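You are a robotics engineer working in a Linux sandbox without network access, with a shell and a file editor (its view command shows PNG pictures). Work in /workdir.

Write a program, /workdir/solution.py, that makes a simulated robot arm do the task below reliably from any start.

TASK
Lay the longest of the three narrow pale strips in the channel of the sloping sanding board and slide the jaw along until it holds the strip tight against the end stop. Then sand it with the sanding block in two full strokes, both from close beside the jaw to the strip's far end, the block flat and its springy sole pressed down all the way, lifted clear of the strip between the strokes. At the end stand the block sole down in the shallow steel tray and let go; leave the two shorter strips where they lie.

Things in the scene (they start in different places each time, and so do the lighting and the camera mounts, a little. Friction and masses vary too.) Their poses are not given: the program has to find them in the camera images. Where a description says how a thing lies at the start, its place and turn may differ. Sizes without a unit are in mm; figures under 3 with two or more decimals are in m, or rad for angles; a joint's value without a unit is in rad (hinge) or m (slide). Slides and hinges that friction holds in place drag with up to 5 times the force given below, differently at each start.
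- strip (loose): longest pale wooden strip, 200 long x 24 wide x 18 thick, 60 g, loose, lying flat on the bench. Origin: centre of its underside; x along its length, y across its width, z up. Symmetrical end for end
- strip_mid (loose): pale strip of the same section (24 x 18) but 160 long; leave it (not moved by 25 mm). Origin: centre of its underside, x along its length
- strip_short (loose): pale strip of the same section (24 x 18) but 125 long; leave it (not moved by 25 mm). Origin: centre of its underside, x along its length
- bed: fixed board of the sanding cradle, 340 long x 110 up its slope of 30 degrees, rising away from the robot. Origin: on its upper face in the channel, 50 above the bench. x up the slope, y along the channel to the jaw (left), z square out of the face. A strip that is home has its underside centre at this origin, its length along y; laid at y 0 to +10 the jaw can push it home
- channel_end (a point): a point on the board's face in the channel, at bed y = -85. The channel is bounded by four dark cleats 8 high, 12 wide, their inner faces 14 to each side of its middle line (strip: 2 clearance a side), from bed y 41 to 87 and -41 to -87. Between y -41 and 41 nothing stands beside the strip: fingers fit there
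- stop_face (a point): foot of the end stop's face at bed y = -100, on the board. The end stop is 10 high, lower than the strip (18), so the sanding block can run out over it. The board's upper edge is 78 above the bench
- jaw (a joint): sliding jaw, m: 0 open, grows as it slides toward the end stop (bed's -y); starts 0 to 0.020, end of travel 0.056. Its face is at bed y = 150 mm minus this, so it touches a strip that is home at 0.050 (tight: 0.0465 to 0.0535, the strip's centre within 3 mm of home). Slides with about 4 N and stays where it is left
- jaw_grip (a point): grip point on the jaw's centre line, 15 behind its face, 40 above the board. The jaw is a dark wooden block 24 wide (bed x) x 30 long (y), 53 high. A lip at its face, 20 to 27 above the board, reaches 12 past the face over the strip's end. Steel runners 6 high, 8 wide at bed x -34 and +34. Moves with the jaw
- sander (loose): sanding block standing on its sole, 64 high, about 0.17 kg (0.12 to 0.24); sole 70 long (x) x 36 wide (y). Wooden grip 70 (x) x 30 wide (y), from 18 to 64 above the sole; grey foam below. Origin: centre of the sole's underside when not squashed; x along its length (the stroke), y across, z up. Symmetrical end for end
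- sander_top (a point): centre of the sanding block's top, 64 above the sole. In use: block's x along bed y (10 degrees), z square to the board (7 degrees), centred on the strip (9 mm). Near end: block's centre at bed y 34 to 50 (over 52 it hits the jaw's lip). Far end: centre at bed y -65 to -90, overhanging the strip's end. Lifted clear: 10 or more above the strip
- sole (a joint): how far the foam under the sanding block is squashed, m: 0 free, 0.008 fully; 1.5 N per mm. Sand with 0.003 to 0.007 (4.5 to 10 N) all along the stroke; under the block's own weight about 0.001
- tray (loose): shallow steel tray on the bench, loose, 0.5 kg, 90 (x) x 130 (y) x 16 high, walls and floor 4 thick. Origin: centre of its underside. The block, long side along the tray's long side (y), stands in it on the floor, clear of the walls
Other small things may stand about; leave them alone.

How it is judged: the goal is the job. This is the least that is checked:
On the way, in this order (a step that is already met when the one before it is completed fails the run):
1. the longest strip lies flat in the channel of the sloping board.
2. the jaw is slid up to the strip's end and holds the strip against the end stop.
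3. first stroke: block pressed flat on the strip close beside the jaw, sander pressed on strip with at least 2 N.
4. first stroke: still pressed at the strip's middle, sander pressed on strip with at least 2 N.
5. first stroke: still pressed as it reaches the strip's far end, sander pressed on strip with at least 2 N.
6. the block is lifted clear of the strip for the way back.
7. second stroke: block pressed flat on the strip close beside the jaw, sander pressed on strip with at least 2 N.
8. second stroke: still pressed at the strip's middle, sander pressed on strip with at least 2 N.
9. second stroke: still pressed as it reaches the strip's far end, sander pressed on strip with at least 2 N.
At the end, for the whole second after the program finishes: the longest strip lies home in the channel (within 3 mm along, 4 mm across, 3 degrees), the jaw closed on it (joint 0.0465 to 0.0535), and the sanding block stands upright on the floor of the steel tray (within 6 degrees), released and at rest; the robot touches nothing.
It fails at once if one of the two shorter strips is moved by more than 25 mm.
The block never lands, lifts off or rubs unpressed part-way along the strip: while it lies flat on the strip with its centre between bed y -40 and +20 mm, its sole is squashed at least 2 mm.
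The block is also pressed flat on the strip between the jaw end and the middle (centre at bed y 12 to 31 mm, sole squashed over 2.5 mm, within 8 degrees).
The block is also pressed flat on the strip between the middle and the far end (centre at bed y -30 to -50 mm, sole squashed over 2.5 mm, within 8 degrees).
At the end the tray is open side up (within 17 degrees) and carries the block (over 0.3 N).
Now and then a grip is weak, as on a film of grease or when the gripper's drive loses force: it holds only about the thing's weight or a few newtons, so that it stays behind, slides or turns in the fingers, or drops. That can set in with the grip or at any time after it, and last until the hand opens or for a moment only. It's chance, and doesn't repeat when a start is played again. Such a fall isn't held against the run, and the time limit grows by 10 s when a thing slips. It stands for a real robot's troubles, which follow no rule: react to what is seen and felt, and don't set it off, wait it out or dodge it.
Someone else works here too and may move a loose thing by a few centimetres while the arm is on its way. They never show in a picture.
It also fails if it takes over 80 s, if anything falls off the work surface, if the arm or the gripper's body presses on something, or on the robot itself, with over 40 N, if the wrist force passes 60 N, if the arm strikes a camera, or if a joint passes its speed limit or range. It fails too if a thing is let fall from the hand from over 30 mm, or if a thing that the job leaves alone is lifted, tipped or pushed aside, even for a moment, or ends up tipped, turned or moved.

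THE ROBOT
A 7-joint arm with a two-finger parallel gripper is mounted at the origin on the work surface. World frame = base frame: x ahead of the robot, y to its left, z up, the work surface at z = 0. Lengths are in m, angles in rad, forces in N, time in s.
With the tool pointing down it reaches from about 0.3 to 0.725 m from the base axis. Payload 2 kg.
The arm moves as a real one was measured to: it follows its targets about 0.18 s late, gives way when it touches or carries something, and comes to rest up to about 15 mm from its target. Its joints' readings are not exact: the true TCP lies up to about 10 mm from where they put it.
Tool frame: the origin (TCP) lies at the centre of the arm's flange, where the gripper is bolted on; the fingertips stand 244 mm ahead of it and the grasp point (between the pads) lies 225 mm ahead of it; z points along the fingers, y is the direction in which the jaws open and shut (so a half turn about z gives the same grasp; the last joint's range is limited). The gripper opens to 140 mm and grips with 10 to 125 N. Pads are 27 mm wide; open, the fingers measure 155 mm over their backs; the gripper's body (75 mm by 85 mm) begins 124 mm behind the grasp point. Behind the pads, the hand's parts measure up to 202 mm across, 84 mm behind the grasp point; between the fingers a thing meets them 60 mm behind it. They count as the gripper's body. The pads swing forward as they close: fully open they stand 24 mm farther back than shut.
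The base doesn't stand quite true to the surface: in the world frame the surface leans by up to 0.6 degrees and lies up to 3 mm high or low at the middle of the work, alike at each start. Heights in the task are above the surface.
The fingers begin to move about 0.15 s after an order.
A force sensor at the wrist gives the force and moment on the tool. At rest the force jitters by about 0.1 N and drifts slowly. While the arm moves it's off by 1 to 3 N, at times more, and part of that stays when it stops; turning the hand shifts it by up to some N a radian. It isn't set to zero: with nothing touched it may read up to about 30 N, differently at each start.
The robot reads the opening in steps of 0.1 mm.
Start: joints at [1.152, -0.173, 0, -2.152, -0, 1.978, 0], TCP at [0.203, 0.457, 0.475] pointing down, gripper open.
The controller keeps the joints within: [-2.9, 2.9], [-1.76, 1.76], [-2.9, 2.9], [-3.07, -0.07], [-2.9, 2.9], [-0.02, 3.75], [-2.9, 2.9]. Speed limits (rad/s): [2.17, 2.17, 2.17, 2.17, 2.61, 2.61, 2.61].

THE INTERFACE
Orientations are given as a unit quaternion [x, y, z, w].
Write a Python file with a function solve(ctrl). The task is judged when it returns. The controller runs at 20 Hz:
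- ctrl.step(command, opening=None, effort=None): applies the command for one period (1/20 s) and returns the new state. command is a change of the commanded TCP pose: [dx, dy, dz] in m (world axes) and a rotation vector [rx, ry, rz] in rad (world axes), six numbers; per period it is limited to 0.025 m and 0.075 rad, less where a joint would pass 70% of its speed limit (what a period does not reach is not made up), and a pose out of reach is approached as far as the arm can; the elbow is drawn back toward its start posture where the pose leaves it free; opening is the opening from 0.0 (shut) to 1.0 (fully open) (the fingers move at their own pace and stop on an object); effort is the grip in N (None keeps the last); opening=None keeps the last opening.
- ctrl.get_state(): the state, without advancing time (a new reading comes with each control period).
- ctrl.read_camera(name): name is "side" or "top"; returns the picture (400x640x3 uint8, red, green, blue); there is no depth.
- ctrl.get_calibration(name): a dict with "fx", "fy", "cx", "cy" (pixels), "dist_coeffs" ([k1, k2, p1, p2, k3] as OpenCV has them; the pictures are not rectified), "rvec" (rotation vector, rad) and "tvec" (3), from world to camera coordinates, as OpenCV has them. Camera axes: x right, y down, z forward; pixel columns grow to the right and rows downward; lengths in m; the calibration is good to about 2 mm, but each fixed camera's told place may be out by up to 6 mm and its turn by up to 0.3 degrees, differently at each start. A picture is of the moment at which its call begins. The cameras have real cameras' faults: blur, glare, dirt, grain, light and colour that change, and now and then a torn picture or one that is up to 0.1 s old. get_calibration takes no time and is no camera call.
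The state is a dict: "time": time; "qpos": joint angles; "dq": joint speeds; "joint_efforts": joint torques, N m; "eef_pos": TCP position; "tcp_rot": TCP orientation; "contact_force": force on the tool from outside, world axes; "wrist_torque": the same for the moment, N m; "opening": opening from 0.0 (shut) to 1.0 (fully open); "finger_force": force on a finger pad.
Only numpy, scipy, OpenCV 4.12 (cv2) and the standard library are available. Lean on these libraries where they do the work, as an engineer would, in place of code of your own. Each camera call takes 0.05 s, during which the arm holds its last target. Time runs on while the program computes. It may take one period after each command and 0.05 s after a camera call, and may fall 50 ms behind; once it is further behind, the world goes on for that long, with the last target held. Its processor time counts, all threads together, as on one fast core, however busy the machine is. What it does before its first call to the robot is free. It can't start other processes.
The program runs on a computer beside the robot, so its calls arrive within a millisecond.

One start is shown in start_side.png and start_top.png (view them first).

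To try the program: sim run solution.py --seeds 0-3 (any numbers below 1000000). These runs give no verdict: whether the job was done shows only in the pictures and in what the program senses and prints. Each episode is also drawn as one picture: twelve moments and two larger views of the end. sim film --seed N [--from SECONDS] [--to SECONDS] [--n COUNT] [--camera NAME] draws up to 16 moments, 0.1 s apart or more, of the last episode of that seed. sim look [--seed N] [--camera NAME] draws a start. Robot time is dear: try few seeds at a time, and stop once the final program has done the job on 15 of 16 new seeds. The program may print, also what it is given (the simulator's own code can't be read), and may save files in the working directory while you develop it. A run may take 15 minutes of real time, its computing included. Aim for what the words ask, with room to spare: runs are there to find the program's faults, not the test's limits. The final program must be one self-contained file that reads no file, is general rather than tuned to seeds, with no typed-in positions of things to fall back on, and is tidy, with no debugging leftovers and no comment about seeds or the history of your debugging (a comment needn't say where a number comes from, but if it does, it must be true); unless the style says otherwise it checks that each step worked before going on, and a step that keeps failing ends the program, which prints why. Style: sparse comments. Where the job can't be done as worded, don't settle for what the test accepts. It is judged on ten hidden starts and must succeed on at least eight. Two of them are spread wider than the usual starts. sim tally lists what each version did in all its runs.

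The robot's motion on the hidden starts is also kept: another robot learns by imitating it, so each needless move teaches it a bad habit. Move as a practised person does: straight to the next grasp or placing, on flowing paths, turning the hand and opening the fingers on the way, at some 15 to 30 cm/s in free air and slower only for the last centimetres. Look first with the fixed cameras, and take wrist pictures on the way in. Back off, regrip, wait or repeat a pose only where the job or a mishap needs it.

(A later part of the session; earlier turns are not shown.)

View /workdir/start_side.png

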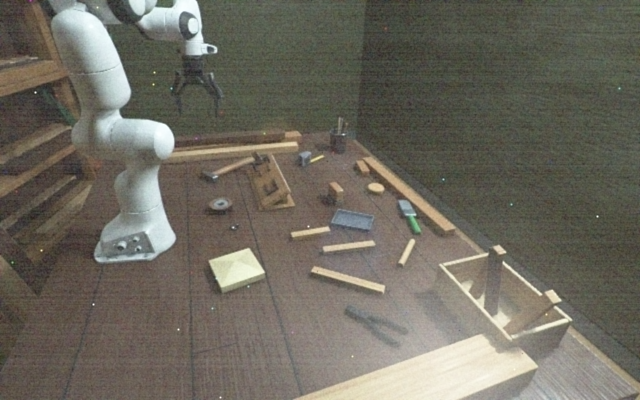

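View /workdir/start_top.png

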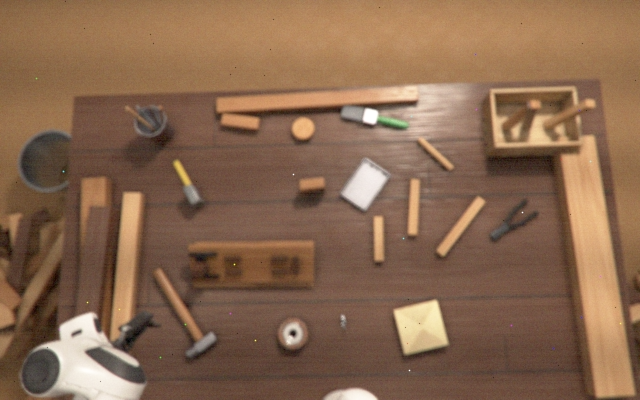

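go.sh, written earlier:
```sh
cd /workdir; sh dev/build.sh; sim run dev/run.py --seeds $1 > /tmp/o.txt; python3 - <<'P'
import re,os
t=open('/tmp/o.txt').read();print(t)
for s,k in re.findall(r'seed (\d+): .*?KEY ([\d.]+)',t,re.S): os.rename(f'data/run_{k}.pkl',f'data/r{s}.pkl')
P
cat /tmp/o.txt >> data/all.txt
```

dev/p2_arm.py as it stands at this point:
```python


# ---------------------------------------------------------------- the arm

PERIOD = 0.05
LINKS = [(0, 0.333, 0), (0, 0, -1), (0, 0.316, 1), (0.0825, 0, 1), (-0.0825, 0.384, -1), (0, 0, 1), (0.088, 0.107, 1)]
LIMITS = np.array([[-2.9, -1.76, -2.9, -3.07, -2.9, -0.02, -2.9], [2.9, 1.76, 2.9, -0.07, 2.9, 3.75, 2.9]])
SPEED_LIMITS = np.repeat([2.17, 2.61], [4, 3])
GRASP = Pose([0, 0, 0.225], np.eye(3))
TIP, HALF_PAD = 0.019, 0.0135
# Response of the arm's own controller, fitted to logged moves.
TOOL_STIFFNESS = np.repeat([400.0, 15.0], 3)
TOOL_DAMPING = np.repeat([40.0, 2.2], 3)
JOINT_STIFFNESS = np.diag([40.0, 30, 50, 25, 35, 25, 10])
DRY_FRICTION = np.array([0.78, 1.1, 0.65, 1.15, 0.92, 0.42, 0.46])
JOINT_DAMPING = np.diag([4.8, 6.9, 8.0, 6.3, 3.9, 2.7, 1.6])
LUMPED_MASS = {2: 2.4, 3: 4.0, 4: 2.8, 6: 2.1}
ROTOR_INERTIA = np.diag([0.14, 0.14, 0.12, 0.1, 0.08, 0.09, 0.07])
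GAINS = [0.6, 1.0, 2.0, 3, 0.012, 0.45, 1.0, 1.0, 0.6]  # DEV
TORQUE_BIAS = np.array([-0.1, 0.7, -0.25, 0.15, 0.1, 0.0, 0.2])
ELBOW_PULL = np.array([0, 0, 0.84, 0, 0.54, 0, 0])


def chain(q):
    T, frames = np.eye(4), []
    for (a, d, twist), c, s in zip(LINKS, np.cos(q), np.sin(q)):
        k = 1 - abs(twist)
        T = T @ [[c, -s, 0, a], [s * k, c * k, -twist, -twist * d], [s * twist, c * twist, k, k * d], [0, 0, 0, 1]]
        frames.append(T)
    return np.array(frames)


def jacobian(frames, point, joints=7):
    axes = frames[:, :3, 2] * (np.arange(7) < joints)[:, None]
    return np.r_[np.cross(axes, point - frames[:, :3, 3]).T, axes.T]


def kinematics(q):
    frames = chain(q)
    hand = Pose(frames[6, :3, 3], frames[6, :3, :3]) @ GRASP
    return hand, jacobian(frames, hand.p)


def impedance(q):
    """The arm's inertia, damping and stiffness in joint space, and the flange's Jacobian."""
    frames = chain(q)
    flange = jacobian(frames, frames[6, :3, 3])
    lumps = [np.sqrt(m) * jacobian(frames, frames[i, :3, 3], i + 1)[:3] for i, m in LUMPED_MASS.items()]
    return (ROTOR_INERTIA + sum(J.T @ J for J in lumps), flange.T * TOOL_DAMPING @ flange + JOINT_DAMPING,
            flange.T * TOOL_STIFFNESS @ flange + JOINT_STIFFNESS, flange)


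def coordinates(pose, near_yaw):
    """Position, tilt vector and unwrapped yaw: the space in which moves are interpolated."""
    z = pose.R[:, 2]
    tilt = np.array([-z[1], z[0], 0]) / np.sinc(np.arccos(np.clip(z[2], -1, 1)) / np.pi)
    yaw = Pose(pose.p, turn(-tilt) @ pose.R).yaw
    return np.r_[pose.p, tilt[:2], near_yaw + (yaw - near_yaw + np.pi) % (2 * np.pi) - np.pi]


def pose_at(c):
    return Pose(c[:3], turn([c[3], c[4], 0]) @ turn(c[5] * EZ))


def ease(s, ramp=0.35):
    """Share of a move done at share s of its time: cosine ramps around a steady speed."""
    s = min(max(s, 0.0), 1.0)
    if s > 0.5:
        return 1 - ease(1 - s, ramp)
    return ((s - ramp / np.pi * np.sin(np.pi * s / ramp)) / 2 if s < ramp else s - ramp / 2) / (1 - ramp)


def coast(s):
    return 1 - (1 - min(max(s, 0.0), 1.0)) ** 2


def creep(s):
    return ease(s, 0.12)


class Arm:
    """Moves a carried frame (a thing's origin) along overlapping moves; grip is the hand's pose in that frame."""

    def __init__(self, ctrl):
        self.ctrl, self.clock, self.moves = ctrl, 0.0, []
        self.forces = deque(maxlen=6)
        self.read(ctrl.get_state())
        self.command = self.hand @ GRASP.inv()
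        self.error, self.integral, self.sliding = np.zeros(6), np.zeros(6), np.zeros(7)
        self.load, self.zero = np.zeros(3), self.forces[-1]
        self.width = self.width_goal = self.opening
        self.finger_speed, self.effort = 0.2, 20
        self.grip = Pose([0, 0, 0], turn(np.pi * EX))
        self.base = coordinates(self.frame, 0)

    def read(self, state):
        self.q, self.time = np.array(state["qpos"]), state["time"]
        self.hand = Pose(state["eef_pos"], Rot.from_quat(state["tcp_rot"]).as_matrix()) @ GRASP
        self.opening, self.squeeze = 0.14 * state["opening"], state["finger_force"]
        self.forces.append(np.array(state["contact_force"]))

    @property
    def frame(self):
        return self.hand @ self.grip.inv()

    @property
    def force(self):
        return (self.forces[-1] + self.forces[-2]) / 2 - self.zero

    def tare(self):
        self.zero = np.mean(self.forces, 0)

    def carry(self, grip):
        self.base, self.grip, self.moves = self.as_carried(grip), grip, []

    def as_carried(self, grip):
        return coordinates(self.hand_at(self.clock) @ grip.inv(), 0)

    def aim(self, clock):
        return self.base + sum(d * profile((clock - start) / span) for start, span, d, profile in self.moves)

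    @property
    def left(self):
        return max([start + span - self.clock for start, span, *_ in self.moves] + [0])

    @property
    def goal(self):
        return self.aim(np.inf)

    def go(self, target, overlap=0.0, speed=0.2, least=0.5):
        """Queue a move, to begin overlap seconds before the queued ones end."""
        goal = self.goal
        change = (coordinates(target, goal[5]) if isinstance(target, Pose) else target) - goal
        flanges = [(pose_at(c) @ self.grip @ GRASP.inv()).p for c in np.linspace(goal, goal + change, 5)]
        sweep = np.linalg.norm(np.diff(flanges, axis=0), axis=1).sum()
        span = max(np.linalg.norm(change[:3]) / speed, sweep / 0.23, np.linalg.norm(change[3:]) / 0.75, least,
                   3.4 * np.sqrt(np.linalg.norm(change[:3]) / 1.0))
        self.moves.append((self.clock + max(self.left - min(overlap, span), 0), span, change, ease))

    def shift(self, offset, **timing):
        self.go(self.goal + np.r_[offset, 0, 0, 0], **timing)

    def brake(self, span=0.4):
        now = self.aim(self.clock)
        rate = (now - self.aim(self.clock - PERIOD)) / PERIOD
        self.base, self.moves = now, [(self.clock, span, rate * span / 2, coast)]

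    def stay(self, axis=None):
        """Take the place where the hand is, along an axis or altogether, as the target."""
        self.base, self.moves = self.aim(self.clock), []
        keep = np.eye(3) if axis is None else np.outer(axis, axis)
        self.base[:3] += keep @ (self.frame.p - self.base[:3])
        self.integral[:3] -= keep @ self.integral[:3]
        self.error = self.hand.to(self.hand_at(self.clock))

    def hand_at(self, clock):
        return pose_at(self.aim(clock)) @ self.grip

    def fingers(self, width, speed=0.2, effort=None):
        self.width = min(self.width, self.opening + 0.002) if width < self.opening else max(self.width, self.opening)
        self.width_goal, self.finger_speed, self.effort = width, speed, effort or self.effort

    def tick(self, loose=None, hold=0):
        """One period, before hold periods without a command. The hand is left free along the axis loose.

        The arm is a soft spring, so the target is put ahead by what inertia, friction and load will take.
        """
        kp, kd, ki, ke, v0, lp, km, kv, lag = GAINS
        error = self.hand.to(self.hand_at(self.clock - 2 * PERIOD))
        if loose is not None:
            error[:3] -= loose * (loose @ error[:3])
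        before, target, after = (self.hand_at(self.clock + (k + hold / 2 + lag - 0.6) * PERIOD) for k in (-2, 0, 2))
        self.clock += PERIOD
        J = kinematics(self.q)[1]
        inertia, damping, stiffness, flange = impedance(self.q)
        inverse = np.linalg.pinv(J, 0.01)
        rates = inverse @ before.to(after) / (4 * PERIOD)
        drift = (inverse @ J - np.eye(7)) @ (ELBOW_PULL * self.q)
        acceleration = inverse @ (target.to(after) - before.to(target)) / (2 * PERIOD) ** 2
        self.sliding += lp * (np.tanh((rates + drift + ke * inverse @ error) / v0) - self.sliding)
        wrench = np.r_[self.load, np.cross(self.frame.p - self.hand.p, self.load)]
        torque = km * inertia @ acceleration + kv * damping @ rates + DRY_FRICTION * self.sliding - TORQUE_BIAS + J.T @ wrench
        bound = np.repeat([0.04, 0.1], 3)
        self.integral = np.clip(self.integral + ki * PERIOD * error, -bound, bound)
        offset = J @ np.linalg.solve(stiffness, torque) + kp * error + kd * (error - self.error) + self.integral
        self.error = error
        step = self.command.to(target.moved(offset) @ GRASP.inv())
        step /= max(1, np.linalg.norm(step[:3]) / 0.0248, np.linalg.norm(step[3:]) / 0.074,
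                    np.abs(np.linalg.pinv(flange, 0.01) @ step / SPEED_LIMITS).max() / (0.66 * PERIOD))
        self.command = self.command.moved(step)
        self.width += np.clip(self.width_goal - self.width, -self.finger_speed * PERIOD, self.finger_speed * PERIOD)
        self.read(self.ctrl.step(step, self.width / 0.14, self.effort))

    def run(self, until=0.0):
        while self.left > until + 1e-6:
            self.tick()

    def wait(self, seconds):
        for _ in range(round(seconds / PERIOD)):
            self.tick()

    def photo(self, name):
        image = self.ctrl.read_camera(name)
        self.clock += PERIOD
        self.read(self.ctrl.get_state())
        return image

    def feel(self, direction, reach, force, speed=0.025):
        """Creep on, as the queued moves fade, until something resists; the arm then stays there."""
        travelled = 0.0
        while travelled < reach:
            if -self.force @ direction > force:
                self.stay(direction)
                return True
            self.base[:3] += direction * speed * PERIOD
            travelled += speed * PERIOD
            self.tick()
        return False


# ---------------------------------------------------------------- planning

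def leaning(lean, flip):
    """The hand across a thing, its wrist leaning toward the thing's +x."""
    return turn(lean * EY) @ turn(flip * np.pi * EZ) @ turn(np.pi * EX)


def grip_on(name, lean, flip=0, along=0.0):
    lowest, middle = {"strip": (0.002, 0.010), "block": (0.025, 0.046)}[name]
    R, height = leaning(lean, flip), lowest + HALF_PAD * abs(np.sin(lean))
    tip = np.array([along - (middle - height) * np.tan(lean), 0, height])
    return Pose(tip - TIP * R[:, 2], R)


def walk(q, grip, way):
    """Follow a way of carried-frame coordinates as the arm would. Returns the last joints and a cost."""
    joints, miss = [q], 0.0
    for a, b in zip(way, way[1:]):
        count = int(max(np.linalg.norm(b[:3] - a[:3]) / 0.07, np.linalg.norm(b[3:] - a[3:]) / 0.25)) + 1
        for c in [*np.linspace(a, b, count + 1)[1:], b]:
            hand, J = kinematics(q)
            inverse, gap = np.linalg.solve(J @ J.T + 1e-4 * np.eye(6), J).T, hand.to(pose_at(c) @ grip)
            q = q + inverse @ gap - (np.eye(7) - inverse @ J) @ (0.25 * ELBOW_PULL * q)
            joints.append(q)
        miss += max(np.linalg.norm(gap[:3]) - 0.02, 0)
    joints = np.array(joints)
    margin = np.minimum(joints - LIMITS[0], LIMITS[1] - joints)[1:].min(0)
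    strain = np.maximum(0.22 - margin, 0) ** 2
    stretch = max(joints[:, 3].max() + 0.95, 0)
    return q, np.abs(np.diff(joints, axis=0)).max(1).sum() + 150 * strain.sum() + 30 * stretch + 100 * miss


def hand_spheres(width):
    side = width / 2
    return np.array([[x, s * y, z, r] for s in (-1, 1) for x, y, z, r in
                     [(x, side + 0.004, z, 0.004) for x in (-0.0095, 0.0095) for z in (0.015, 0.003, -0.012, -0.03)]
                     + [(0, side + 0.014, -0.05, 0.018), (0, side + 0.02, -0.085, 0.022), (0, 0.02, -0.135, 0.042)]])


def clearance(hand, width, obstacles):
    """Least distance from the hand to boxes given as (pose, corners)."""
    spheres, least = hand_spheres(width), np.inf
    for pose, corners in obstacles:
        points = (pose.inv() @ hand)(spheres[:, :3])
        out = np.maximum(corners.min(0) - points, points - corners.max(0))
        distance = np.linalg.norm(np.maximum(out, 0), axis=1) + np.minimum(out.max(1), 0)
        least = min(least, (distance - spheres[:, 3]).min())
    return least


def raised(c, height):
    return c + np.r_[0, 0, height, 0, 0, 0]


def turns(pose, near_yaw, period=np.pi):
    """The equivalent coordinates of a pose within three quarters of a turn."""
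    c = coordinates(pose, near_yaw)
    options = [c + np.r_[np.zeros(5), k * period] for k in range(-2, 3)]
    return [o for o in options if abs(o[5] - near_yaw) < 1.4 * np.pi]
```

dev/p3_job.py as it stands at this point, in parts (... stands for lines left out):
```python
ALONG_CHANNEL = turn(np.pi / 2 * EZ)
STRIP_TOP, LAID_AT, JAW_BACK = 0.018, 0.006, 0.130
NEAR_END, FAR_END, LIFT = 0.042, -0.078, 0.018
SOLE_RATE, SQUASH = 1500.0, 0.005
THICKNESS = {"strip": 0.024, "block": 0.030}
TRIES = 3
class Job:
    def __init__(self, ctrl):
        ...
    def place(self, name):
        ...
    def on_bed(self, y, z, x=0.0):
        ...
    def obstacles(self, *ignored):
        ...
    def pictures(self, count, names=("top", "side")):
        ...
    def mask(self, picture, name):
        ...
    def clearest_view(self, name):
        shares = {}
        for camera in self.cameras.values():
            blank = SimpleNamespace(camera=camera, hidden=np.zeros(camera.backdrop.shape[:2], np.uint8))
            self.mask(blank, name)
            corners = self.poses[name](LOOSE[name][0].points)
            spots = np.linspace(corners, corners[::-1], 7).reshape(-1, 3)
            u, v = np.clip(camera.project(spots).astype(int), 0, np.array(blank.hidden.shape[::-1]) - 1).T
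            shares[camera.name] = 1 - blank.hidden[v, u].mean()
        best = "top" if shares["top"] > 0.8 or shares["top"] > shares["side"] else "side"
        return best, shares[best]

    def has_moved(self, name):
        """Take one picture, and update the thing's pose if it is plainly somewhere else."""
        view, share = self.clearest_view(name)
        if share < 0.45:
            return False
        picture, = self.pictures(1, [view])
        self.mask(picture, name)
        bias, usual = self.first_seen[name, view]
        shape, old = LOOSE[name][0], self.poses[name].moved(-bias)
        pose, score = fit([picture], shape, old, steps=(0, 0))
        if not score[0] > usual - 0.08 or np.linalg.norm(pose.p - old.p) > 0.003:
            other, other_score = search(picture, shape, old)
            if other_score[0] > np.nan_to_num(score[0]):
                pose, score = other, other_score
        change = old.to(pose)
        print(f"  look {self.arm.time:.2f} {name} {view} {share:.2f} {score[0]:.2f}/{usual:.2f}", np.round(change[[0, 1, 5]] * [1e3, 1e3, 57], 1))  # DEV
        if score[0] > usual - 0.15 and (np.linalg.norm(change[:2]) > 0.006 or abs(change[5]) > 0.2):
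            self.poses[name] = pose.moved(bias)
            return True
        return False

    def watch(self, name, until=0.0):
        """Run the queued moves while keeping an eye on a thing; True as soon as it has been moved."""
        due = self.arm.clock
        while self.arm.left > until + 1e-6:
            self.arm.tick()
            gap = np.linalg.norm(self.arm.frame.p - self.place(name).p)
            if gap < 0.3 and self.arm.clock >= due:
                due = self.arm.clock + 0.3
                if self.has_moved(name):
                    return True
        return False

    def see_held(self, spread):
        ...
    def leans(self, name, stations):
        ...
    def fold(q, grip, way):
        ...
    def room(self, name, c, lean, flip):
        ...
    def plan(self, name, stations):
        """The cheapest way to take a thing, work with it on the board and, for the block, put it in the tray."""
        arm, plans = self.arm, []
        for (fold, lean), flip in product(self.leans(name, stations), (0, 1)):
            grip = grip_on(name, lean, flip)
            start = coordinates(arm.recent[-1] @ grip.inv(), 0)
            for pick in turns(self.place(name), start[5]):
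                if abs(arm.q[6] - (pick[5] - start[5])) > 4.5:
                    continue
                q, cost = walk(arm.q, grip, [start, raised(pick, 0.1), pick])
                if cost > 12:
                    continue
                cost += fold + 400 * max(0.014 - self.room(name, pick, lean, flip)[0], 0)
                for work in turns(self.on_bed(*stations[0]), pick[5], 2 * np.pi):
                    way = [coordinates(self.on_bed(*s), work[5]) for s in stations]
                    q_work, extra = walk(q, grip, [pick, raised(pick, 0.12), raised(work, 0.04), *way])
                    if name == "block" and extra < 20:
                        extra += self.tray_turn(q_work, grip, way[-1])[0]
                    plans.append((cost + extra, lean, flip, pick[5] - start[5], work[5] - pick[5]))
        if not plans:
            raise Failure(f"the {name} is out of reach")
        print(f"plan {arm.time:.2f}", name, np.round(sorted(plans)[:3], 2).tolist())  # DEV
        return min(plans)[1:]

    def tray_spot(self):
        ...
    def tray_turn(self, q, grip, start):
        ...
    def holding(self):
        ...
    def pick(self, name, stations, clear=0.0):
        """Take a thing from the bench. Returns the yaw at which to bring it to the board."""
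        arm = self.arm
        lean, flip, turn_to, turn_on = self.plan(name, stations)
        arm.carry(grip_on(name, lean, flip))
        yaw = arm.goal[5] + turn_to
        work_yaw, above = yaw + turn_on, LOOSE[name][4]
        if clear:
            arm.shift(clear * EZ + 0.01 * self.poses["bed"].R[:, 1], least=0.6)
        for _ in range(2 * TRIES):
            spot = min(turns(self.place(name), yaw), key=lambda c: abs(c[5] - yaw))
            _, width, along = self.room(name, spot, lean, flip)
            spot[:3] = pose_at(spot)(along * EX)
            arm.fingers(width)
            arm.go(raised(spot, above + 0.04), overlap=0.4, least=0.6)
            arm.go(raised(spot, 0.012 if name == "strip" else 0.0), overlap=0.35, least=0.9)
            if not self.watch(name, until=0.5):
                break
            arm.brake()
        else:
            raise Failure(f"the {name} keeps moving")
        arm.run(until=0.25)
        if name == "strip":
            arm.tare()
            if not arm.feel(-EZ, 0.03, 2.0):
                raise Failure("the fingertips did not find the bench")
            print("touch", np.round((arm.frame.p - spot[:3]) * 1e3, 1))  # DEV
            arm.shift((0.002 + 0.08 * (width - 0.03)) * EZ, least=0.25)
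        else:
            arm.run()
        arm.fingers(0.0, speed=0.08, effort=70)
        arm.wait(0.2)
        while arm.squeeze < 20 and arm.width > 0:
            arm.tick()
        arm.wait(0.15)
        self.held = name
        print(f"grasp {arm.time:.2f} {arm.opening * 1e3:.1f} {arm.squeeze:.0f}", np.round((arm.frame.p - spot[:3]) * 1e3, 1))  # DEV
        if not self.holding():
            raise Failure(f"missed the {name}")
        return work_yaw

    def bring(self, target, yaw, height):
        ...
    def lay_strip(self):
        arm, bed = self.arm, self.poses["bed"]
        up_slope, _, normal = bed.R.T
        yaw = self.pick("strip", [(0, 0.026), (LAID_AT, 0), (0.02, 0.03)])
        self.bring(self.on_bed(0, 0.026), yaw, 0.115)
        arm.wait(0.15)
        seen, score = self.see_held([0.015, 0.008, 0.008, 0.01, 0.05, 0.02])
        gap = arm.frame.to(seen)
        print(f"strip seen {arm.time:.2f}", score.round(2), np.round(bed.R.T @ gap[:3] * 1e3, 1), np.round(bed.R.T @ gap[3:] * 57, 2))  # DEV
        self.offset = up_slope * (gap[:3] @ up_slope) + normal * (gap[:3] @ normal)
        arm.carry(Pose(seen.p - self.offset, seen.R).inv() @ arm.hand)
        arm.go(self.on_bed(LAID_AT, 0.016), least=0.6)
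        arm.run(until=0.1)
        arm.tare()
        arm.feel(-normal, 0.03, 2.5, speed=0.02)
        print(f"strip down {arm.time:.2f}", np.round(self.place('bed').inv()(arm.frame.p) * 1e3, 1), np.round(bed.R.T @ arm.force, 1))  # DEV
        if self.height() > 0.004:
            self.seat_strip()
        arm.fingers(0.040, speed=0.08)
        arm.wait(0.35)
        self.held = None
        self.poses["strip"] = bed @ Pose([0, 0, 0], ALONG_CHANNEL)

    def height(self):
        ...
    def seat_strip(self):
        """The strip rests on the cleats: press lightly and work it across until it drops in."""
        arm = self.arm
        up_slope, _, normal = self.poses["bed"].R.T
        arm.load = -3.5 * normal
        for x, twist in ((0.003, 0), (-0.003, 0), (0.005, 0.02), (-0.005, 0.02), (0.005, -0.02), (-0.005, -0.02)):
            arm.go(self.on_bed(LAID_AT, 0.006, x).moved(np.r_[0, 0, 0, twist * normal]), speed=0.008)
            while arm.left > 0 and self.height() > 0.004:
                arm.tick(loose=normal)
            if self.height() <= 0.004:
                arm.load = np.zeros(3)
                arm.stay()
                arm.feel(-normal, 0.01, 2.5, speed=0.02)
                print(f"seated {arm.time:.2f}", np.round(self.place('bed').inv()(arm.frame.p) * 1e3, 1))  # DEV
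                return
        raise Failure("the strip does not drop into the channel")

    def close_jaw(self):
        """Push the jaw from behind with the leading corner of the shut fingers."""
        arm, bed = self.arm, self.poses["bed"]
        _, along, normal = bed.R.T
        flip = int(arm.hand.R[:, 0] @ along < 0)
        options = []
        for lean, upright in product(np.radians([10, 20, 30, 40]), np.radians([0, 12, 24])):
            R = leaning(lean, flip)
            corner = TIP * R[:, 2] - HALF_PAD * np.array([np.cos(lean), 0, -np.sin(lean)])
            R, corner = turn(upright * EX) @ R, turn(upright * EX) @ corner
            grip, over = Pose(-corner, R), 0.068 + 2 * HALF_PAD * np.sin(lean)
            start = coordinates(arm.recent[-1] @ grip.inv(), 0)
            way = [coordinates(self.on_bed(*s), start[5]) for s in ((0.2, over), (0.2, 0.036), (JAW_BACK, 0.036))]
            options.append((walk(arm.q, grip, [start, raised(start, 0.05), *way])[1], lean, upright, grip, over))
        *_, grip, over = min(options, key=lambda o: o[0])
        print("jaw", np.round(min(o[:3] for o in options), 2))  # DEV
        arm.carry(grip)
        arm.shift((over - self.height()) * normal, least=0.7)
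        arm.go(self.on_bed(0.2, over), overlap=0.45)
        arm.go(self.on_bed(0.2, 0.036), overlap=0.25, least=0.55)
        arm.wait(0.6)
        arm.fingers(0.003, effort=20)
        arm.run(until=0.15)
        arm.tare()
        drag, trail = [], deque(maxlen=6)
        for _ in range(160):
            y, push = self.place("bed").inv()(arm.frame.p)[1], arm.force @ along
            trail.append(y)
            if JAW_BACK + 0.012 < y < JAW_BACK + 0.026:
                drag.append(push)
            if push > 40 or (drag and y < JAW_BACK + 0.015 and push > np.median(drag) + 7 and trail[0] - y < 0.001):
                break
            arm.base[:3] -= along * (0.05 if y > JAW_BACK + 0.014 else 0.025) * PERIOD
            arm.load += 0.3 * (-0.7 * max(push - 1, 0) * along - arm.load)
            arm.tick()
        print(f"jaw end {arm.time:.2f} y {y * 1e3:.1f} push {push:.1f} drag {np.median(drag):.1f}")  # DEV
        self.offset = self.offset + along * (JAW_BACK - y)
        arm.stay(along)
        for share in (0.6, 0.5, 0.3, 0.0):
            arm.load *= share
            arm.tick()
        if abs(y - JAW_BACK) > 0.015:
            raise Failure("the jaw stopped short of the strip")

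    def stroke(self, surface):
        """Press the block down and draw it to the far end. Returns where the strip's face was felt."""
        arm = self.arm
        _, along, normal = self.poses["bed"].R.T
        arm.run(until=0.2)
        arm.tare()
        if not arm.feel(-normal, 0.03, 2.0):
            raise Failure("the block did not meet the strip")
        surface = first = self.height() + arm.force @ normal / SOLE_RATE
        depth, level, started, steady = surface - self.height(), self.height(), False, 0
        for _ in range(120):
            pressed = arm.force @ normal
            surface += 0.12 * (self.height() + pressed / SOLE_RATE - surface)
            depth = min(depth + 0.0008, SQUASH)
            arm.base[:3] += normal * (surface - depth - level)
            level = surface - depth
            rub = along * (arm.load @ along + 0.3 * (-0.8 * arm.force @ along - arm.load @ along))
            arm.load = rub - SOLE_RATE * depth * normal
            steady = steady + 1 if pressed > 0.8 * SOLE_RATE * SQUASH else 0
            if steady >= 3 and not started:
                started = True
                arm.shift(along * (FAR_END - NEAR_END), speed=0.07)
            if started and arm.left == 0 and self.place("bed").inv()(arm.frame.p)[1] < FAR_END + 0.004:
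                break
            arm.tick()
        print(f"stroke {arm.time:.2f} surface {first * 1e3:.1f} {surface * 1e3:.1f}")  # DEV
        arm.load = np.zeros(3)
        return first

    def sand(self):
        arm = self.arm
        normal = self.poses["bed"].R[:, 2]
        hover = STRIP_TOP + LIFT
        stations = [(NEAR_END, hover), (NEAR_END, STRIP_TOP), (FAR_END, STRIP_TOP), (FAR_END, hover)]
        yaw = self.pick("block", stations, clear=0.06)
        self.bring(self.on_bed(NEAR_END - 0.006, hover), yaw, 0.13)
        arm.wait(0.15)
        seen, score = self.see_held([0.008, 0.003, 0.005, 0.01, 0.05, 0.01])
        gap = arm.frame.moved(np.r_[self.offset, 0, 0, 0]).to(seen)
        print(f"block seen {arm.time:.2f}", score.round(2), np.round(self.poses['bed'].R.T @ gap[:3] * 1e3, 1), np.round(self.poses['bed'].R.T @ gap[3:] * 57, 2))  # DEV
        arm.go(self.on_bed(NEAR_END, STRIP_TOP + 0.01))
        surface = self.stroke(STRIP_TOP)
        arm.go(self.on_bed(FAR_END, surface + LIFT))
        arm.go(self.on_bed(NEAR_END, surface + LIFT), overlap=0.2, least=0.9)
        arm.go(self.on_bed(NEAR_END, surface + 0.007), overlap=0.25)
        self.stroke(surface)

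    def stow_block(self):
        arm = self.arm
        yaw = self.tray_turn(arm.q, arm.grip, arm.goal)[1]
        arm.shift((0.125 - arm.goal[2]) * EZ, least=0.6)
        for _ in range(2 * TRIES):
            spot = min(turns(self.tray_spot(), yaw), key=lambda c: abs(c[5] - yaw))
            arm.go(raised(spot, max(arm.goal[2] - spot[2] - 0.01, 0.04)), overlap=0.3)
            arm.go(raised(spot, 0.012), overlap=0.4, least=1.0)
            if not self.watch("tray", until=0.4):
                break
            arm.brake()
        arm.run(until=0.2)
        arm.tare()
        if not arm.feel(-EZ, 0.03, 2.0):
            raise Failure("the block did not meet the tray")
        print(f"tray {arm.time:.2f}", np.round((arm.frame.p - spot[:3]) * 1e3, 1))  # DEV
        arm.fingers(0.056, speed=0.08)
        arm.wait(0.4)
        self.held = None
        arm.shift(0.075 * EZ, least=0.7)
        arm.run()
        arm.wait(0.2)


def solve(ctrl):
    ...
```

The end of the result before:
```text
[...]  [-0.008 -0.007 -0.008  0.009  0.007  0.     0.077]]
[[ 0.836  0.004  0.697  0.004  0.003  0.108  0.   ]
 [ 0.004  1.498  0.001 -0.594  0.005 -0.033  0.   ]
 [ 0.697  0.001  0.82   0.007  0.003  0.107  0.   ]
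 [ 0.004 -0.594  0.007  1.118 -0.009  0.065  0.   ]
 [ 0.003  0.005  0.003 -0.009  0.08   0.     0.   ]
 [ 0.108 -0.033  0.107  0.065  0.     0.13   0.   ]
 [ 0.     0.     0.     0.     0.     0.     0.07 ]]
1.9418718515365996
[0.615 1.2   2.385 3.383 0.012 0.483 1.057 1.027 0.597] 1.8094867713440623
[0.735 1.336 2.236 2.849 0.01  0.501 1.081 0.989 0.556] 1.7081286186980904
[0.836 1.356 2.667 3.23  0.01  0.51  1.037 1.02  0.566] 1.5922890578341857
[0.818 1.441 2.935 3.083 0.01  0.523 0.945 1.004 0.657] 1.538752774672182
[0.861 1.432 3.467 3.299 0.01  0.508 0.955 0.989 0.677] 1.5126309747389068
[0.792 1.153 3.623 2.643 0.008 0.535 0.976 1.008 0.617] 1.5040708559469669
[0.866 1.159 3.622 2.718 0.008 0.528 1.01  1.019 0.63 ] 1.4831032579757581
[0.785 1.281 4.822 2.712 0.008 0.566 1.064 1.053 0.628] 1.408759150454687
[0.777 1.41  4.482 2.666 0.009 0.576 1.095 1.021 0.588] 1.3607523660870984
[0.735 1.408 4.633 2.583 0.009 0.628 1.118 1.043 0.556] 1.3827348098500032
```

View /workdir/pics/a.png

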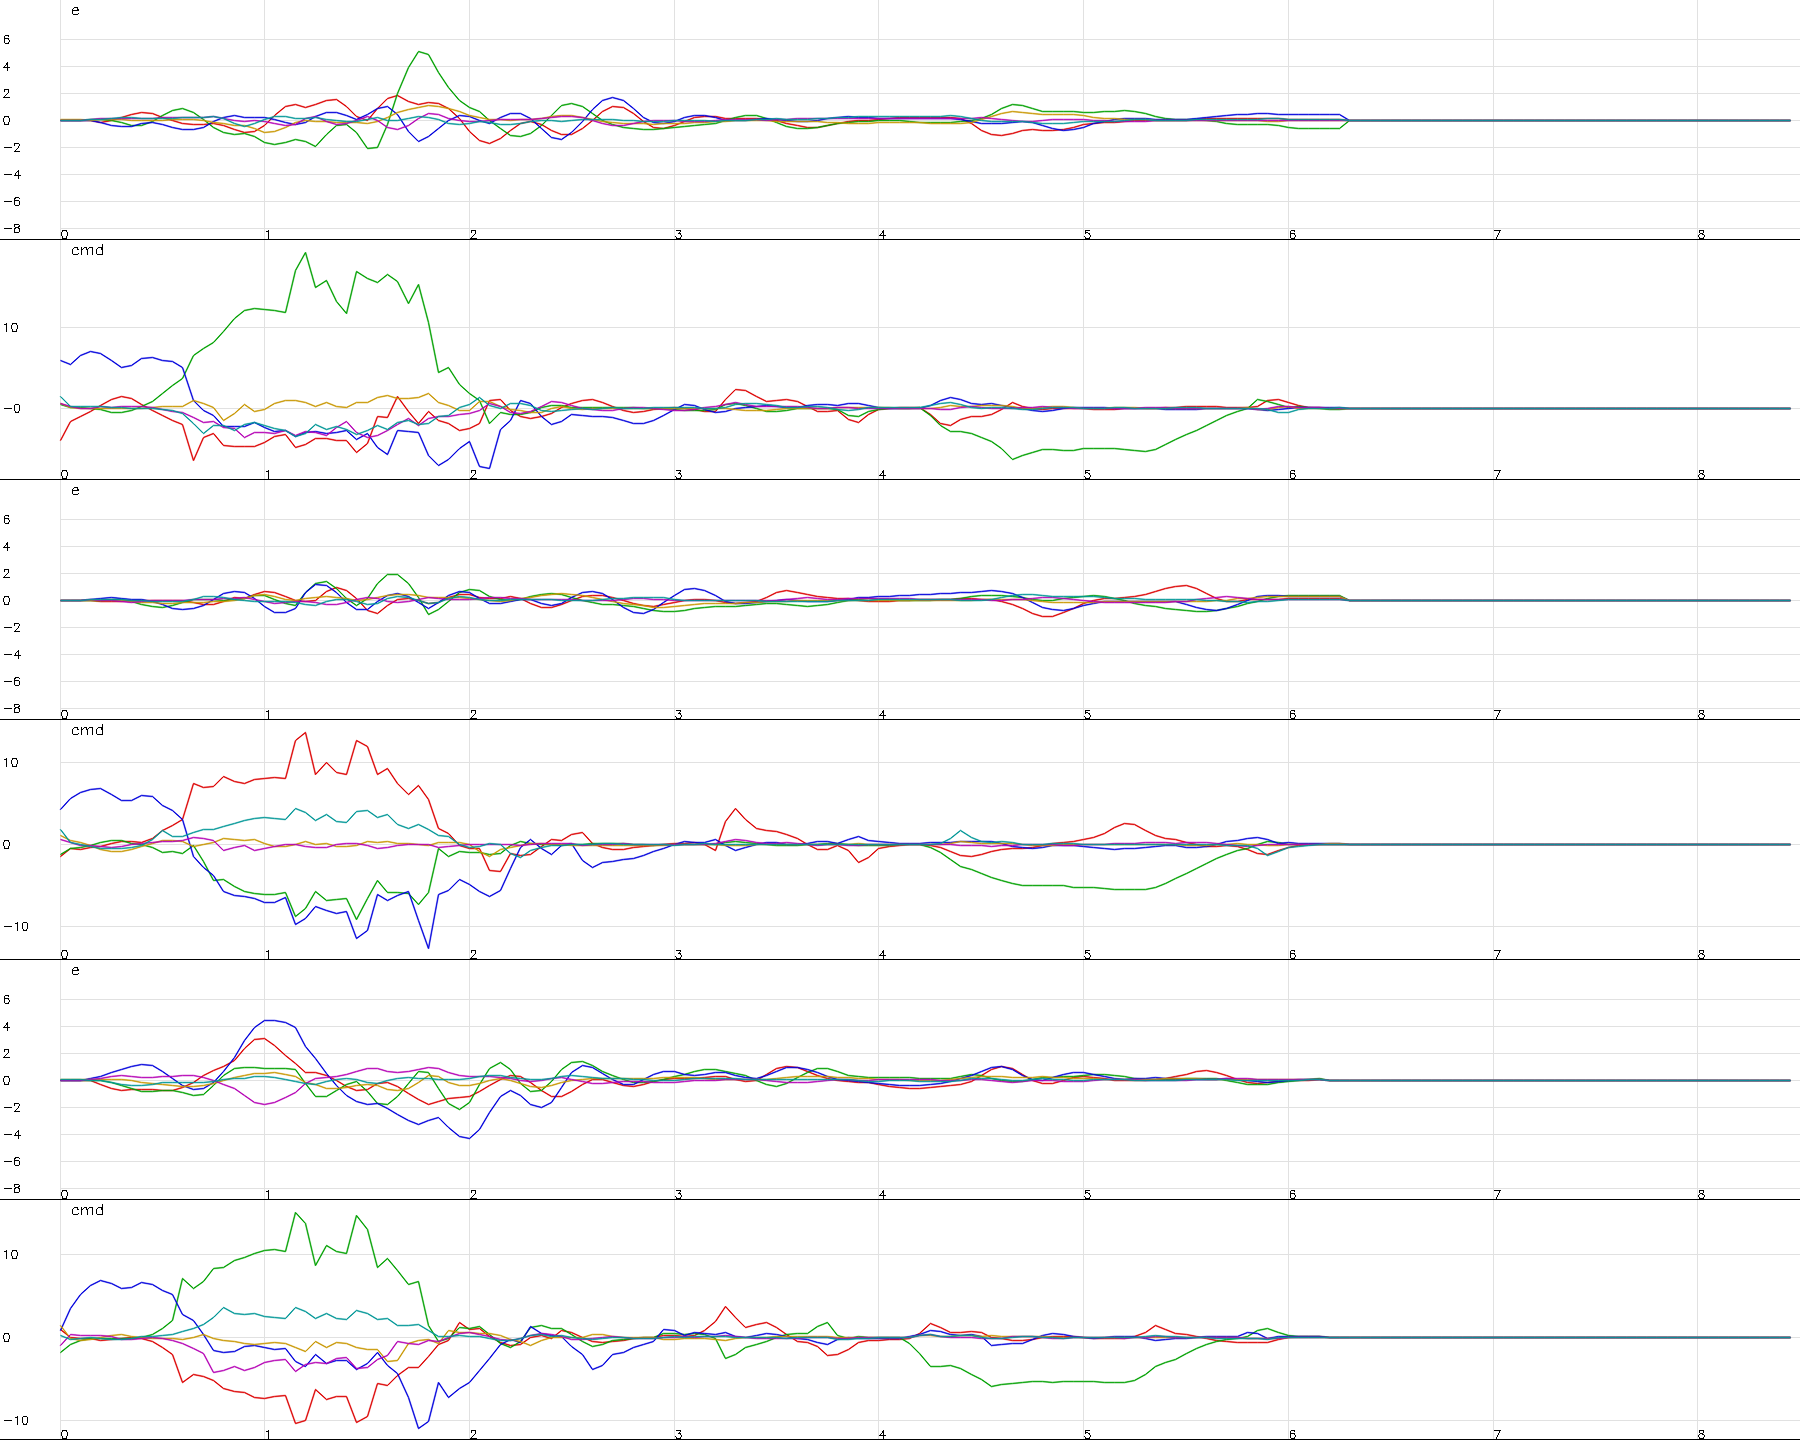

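```bash
cd /workdir; python3 - <<'E'
s=open('dev/p2_arm.py').read()
s=s.replace("GAINS = [0.6, 1.0, 2.0, 3, 0.012, 0.45, 1.0, 1.0, 0.6]  # DEV\n","").replace("        kp, kd, ki, ke, v0, lp, km, kv, lag = GAINS\n","")
for a,b in[(" + lag - 0.6",""),("lp * (","0.5 * ("),("ke * inv","2.8 * inv"),("/ v0","/ 0.01"),("km * ",""),("kv * ",""),("ki * P","3 * P"),("kp * e","0.7 * e"),("kd * (","1.2 * ("),("3.4 * np.sqrt(np.linalg.norm(change[:3]) / 1.0)","3.4 * np.sqrt(np.linalg.norm(change[:3]))"),
 ("{2: 2.4, 3: 4.0, 4: 2.8, 6: 2.1}","{2: 2.0, 3: 3.6, 4: 2.8, 6: 2.7}"),("0.1, 0.08, 0.09, 0.07","0.1, 0.11, 0.1, 0.07")]:
    assert a in s,a;s=s.replace(a,b)
a=s.index('    def feel');b=s.index('# ------',a)
s=s[:a]+'''    def creep(self, direction, reach, speed):
        start = self.clock + max(self.left - 0.25, 0)
        self.moves.append((start, reach / speed, np.r_[reach * direction, 0, 0, 0], creep))

    def feel(self, direction, reach, force, speed=0.025):
        """Creep on from the queued moves until something resists, and rest against it with about that force."""
        calm = self.clock + self.left + 0.1
        self.creep(direction, reach, speed)
        self.tare()
        while self.left > 0:
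            self.tick()
            resistance = -self.force @ direction
            if self.clock < calm and resistance < 4:
                self.tare()
            elif resistance > force and self.error[:3] @ direction > 0.0003:
                rest = (self.goal[:3] - self.frame.p) @ direction
                self.stay(direction)
                self.load = (force + 1.0) * direction
                for _ in range(3):
                    self.tick(loose=direction)
                if -self.force @ direction > 0.6 * force:
                    self.stay(direction)
                    return True
                self.load = np.zeros(3)
                self.stay(direction)
                self.creep(direction, max(rest, 0.001), speed)
        return False


'''+s[b:]
open('dev/p2_arm.py','w').write(s)

s=open('dev/p3_job.py').read()
s=s.replace("coordinates(arm.recent[-1] @ grip.inv(), 0)","arm.as_carried(grip)")
s=s.replace('''            self.arm.tick()
            gap = np.linalg.norm(self.arm.frame.p - self.place(name).p)
            if gap < 0.3 and self.arm.clock >= due:
                due = self.arm.clock + 0.3
                if self.has_moved(name):
                    return True
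''','''            near = np.linalg.norm(self.arm.frame.p - self.place(name).p) < 0.25
            view = None
            if near and self.arm.clock >= due:
                due, view = self.arm.clock + 0.3, self.clearest_view(name)
            self.arm.tick(hold=view is not None)
            if view and self.has_moved(name, view):
                return True
''')
s=s.replace("        return best, shares[best]","        return best if shares[best] > 0.45 else None")
s=s.replace("def has_moved(self, name):","def has_moved(self, name, view):").replace('''        view, share = self.clearest_view(name)
        if share < 0.45:
            return False
''','').replace(" {share:.2f}","")
s=s.replace('''        arm.run(until=0.25)
        if name == "strip":
            arm.tare()
            if not arm.feel(-EZ, 0.03, 2.0):''','''        if name == "strip":
            if not arm.feel(-EZ, 0.03, 2.0):''')
s=s.replace('''            arm.shift((0.002 + 0.08''','''            arm.load = np.zeros(3)
            arm.shift((0.001 + 0.08''')
s=s.replace('''        self.held = name
''','''        self.held = name
        self.pictures(1)  # DEV
''')
a=s.index('        self.offset = up_slope');b=s.index('    def close_jaw')
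s=s[:a]+'''        arm.carry(Pose(arm.frame.p + along * (gap[:3] @ along), arm.frame.R).inv() @ arm.hand)
        self.seat_strip()
        arm.fingers(0.040, speed=0.08)
        arm.load = np.zeros(3)
        arm.wait(0.35)
        self.held = None
        self.poses["strip"] = bed @ Pose([0, 0, 0], ALONG_CHANNEL)

    def on_board(self):
        """Where the carried frame is, in the board's axes."""
        return self.place("bed").inv()(self.arm.frame.p)

    def height(self):
        return self.on_board()[2]

    def seat_strip(self):
        """Dip the strip's upper edge into the channel, slide it up to the cleats and lay it flat."""
        arm = self.arm
        up_slope, along, normal = self.poses["bed"].R.T
        arm.go(self.on_bed(LAID_AT, 0.018, -0.005).moved(np.r_[0, 0, 0, DIP * along]))
        if not arm.feel(-normal, 0.03, 2.0):
            raise Failure("the strip did not meet the board")
        print(f"strip down {arm.time:.2f}", np.round(self.on_board() * 1e3, 1))  # DEV
        arm.creep(up_slope, 0.026, 0.018)
        while arm.left > 0 and -arm.force @ up_slope < 2.5 + 0.8 * max(arm.force @ normal, 2):
            arm.tick(loose=normal)
        wall = self.on_board()[0]
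        print(f"wall {arm.time:.2f}", np.round(self.on_board() * 1e3, 1), np.round(self.poses["bed"].R.T @ arm.force, 1))  # DEV
        arm.stay(up_slope)
        arm.stay(normal)
        arm.go(self.on_bed(LAID_AT, self.height() - 0.002, wall - 0.001), least=0.45)
        while arm.left > 0:
            arm.tick(loose=normal)
        print(f"flat {arm.time:.2f}", np.round(self.on_board() * 1e3, 1), np.round(self.poses["bed"].R.T @ arm.force, 1))  # DEV
        arm.stay(normal)
        self.offset = self.offset + up_slope * (0.002 - wall)

'''+s[b:]
s=s.replace("        up_slope, _, normal = bed.R.T\n        yaw","        along = bed.R[:, 1]\n        yaw")
s=s.replace('self.bring(self.on_bed(0, 0.026), yaw, 0.115)','self.bring(self.on_bed(0, 0.028, -0.005).moved(np.r_[0, 0, 0, DIP * along]), yaw, 0.115)')
s=s.replace("TRIES = 3","DIP = np.radians(8)\nTRIES = 3")
s=s.replace('''        arm.run(until=0.15)
        arm.tare()
        drag, trail = [], deque(maxlen=6)
''','''        arm.creep(-along, 0.11, 0.05)
        drag, trail = [], deque(maxlen=6)
        while self.on_board()[1] < 0.19 or self.height() > 0.045:
            arm.tick()
        arm.tare()
''').replace('''            arm.base[:3] -= along * (0.05 if y > JAW_BACK + 0.014 else 0.025) * PERIOD
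''','').replace("-0.7 * max(push - 1, 0)","-0.5 * max(push - 1, 0)")
s=s.replace('''        arm.run(until=0.2)
        arm.tare()
        if not arm.feel(-normal, 0.03, 2.0):
            raise Failure("the block did not meet the strip")''','''        if not arm.feel(-normal, 0.03, 2.0):
            raise Failure("the block did not meet the strip")''')
s=s.replace('''        arm.run(until=0.2)
        arm.tare()
        if not arm.feel(-EZ''','''        if not arm.feel(-EZ''').replace('''        arm.fingers(0.056, speed=0.08)
''','''        arm.load = np.zeros(3)
        arm.fingers(0.056, speed=0.08)
''').replace("surface + 0.007","surface + 0.008").replace("raised(spot, 0.012), overlap","raised(spot, 0.014), overlap")
open('dev/p3_job.py','w').write(s)
E
sh dev/go.sh 1-4
```

```text
seed 1: ran (38.3 s, 0.8 s of it while the program computed)
  peaks (forces smoothed over 0.04 s; joint_speed as a share of its limit): {'wrist_N': 41.27, 'joint_speed': 0.62}
  printed:
    KEY 1.3345
    plan 0.30 strip [[3.65, 0.17, 0.0, -1.0, 1.53], [8.84, 0.17, 1.0, -1.0, -1.62], [13.37, -0.17, 1.0, -1.0, -1.62]]
      look 3.14 strip top 0.97/0.98 [-0.6 -0.3 -0. ]
      look 3.49 strip side 0.92/0.95 [ 0.1 -0.2  0.1]
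      look 3.84 strip side 0.92/0.95 [-0.  -0.5  0. ]
      look 4.19 strip side 0.90/0.95 [ 0.3 -0.1  0.3]
    touch [ 0.5 -0.3 -0.6]
    grasp 6.34 20.1 70 [-0.   0.3  3.8]
    strip seen 9.74 [0.64 0.55] [-2.7  1.5 -1. ] [-0.34  0.    0.18]
    strip down 10.75 [-1.2  7.   9. ]
    wall 12.00 [9.  5.3 4.2] [-4.5 -0.3  1.2]
    flat 12.45 [8.5 7.1 2. ] [-1.3 -0.5  4.7]
    jaw [1.28 0.17 0.  ]
    jaw end 16.95 y 131.1 push 40.0 drag 13.4
    plan 17.15 block [[6.93, 0.52, 0.0, 0.73, -0.83], [11.15, -0.87, 1.0, 0.63, -3.97], [47.61, 0.52, 1.0, -2.12, -0.83]]
      look 18.85 block top 0.96/0.97 [ 0.5 -0.5 -0. ]
      look 19.15 block top 0.94/0.97 [ 0.3 -0.2 -1.8]
      look 19.45 block side 0.73/0.80 [ 1.1 -1.7  0.9]
      look 19.75 block side 0.75/0.80 [ 0.5 -1.   1.5]
      look 20.05 block side 0.74/0.80 [ 1.  -0.3 -1.9]
    grasp 21.50 28.2 69 [ 0.1  0.2 -0.6]
    block seen 24.80 [ nan 0.58] [-0.3 -0.9  0.1] [ 0.71 -0.   -0.  ]
    stroke 27.80 surface 19.1 18.7
    stroke 31.95 surface 19.4 19.0
      look 33.15 tray top 0.95/0.95 [ 0.8 -0.1  0.1]
      look 33.50 tray top 0.95/0.95 [ 0.9 -0.2 -0.2]
      look 33.85 tray side 0.93/0.87 [ 0.3 -0.5  0.9]
      look 34.20 tray side 0.92/0.87 [ 0.3 -0.4  1. ]
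    tray 35.35 [-0.1 -0.5  1. ]
seed 2: stopped at 28.80 s: the force at the wrist passed 60 N (28.8 s, 0.97 s of it while the program computed)
  peaks (forces smoothed over 0.04 s; joint_speed as a share of its limit): {'wrist_N': 60.19, 'joint_speed': 0.7}; upsets: ['strip was moved 19 mm at 5.2 s']
  printed:
    KEY 1.3380
    plan 0.30 strip [[6.93, -0.7, 1.0, -4.31, 1.49], [68.94, 0.52, 1.0, -1.17, -1.65], [169.01, 0.52, 0.0, -4.31, -1.65]]
      look 5.07 strip side 0.91/0.91 [ 0.4 -0.   0.1]
      look 5.42 strip side 0.79/0.91 [20.5 -1.1  1.1]
      look 5.58 strip side 0.83/0.91 [-1.1 -1.2 -0.2]
      look 5.92 strip side 0.80/0.91 [-0.9 -1.2 -0.2]
      look 6.33 strip side 0.82/0.91 [-1.3 -1.  -0.3]
    touch [-0.2 -1.  -2.3]
    grasp 8.53 20.1 70 [1.  0.4 0.4]
    strip seen 11.82 [0.91 0.6 ] [ 2.  -1.7  0. ] [-0.5  -0.01  0.08]
    strip down 13.12 [-4.6  6.1  1.7]
    wall 13.93 [-3.5  6.6  1.9] [-9.8 -3.8  9. ]
    flat 14.38 [-5.3  7.2  0.5] [-0.7  0.8  4.6]
    jaw [6.12 0.17 0.42]
    jaw end 18.98 y 129.0 push 28.5 drag 13.1
    plan 19.18 block [[61.6, 0.87, 1.0, 1.04, -1.08], [86.1, -0.87, 0.0, 1.04, -4.22], [1154.49, -0.87, 0.0, 1.04, 2.06]]
      look 19.27 block top 0.91/0.92 [ 0.2 -0.3  0.1]
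      look 19.57 block top 0.89/0.92 [ 0.2 -0.4 -0.3]
      look 19.88 block top 0.92/0.92 [ 0.2 -0.4  0.3]
      look 20.18 block top 0.91/0.92 [ 0.1 -0.2  0.4]
      look 20.48 block top 0.91/0.92 [-0.1  0.  -0. ]
      look 20.77 block top 0.84/0.92 [6.3 6.1 0.4]
      look 20.88 block top 0.82/0.92 [-0.6  0.4 -1.7]
      look 21.18 block top 0.87/0.92 [-1.7 -0.2  2.4]
      look 21.48 block side 0.88/0.90 [-1.5 -2.3  8.2]
    grasp 22.98 28.8 68 [0.5 0.6 1.1]
    block seen 26.02 [ nan 0.64] [-2.2  0.3 -0.2] [-0.07 -0.03 -0.02]
seed 3: ran (43.67 s, 0.97 s of it while the program computed)
  peaks (forces smoothed over 0.04 s; joint_speed as a share of its limit): {'wrist_N': 28.79, 'joint_speed': 0.7}; upsets: ['strip was moved 25 mm at 4.1 s']
  printed:
    KEY 1.3844
    plan 0.30 strip [[6.19, -0.17, 1.0, -3.5, 0.81], [7.17, -0.17, 1.0, -0.36, -2.33], [7.17, 0.17, 0.0, -0.36, 0.81]]
      look 4.35 strip side 0.87/0.89 [-4.3 38.3 -0.3]
      look 4.51 strip side 0.88/0.89 [-0.1  0.1 -0. ]
      look 4.86 strip side 0.89/0.89 [-0.   0.1  0.2]
      look 5.21 strip side 0.91/0.89 [-0.4 -0.2  0.1]
    touch [ 0.7 -0.2 -3.5]
    grasp 7.61 20.2 70 [-0.2 -0.1  0.7]
    strip seen 10.81 [ nan 0.78] [-2.7 -4.1 -1.5] [ 0.82  0.   -0.29]
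    strip down 12.06 [-1.4  7.   0.6]
    wall 13.51 [11.7  6.9  1.2] [-9.1 -2.  16.4]
    flat 13.96 [8.9 5.4 0.9] [-0.2  0.  -0.3]
    jaw [3.42 0.17 0.42]
    jaw end 18.26 y 124.4 push 19.2 drag 7.4
    plan 18.46 block [[7.52, -0.52, 1.0, -1.09, 1.13], [8.95, 0.35, 0.0, -1.1, 4.27], [15.2, 0.35, 1.0, 2.0, -2.01]]
      look 19.76 block top 0.92/0.92 [-0.  -0.3 -0.1]
      look 20.06 block top 0.94/0.92 [-1.1  0.1 -2. ]
      look 20.36 block side 0.56/0.59 [ 0.2 -0.2  2.9]
      look 20.66 block side 0.57/0.59 [ 0.1 -0.3  2.6]
      look 20.96 block side 0.60/0.59 [0.8 0.4 3. ]
    grasp 22.51 27.9 69 [-0.1 -1.4  0.2]
    block seen 25.61 [ nan 0.53] [1.5 1.1 0.6] [-0.03 -0.    0.02]
    stroke 28.26 surface 25.2 30.0
    stroke 32.86 surface 10.4 3.4
      look 36.11 tray top 0.56/0.95 [ 0.6 15.5  8.3]
      look 37.22 tray side 0.92/0.88 [ 0.7 -0.5  0.2]
      look 37.57 tray side 0.88/0.88 [ 1.3  0.  -1.1]
      look 37.92 tray side 0.88/0.88 [ 1.3  0.4 -1.1]
      look 38.27 tray side 0.86/0.88 [ 1.4  0.7 -1.4]
      look 38.62 tray side 0.87/0.88 [ 1.4  0.5 -1.3]
      look 38.97 tray side 0.87/0.88 [ 1.3  0.4 -1.1]
      look 39.32 tray side 0.89/0.88 [ 1.2  0.7 -1.6]
    tray 40.72 [ 0.9 -7.  -8.6]
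seed 4: ran (41.12 s, 0.92 s of it while the program computed)
  peaks (forces smoothed over 0.04 s; joint_speed as a share of its limit): {'wrist_N': 20.75, 'joint_speed': 0.55}
  printed:
    KEY 1.3572
    plan 0.30 strip [[3.65, 0.17, 0.0, -0.49, 0.81], [5.57, 0.17, 0.0, -3.63, 3.96], [11.74, 0.17, 1.0, -0.49, -2.33]]
      look 3.40 strip top 0.98/0.99 [0.4 0.5 0.1]
      look 3.75 strip side 0.96/0.96 [-0.2 -0.2  0. ]
      look 4.10 strip side 0.95/0.96 [-0.1 -0.4 -0.2]
      look 4.45 strip side 0.94/0.96 [ 0.3  0.1 -0.1]
    touch [ 0.6 -0.2 -1.9]
    grasp 6.70 20.2 70 [ 0.2 -0.   2.5]
    strip seen 10.05 [0.76 0.66] [-3.  -2.8  0.2] [-0.93  0.03  0.48]
    strip down 11.11 [-2.1  7.8  8.1]
    wall 12.41 [8.4 4.4 3.7] [-6.1 -0.4  4.2]
    flat 12.86 [7.5 6.6 1.6] [-0.7 -0.4  2.8]
    jaw [1.24 0.17 0.  ]
    jaw end 16.91 y 137.0 push 17.0 drag 7.6
    plan 17.11 block [[6.58, 0.35, 0.0, -1.2, 1.15], [22.77, -0.17, 0.0, -1.06, 1.15], [23.58, 0.35, 0.0, -4.34, 4.29]]
      look 18.42 block top 0.97/0.98 [-0.3  0.   0.3]
      look 18.72 block top 0.96/0.98 [-0.4  0.1  0.5]
      look 19.02 block top 0.98/0.98 [-0.1  0.3  1.3]
      look 19.32 block side 0.82/0.83 [ 0.4 -0.1  1.7]
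      look 19.62 block side 0.81/0.83 [0.6 0.6 2. ]
    grasp 21.17 27.9 69 [ 0.2 -0.3 -0.1]
    block seen 24.27 [ nan 0.59] [ 0.6 -2.5 -2.7] [0.61 0.01 0.01]
    stroke 27.32 surface 20.5 20.7
    stroke 31.52 surface 20.6 20.9
      look 33.87 tray top 0.96/0.96 [ 0.1 -0.3 -0. ]
      look 34.22 tray side 0.85/0.88 [-0.6 -0.4  0.1]
      look 34.57 tray side 0.84/0.88 [-0.3 -0.1 -0.3]
      look 34.92 tray side 0.83/0.88 [0.3 0.2 0.5]
      look 35.27 tray side 0.88/0.88 [-1.4 -1.5 -0.2]
      look 35.62 tray side 0.87/0.88 [-0.5 -1.1 -0.8]
      look 35.97 tray side 0.84/0.88 [-0.6 -0.9 -1.5]
      look 36.32 tray side 0.86/0.88 [-0.4 -0.9 -1.1]
      look 36.67 tray side 0.84/0.88 [ 0.3 -0.  -2. ]
      look 37.02 tray side 0.86/0.88 [-0.4 -0.3  0.2]
    tray 38.17 [1.2 1.  0. ]
seed 1 drawn, picture: /workdir/pics/film_32_1.png
seed 2 drawn, picture: /workdir/pics/film_32_2.png
seed 3 drawn, picture: /workdir/pics/film_32_3.png
seed 4 drawn, picture: /workdir/pics/film_32_4.png
4 run
```

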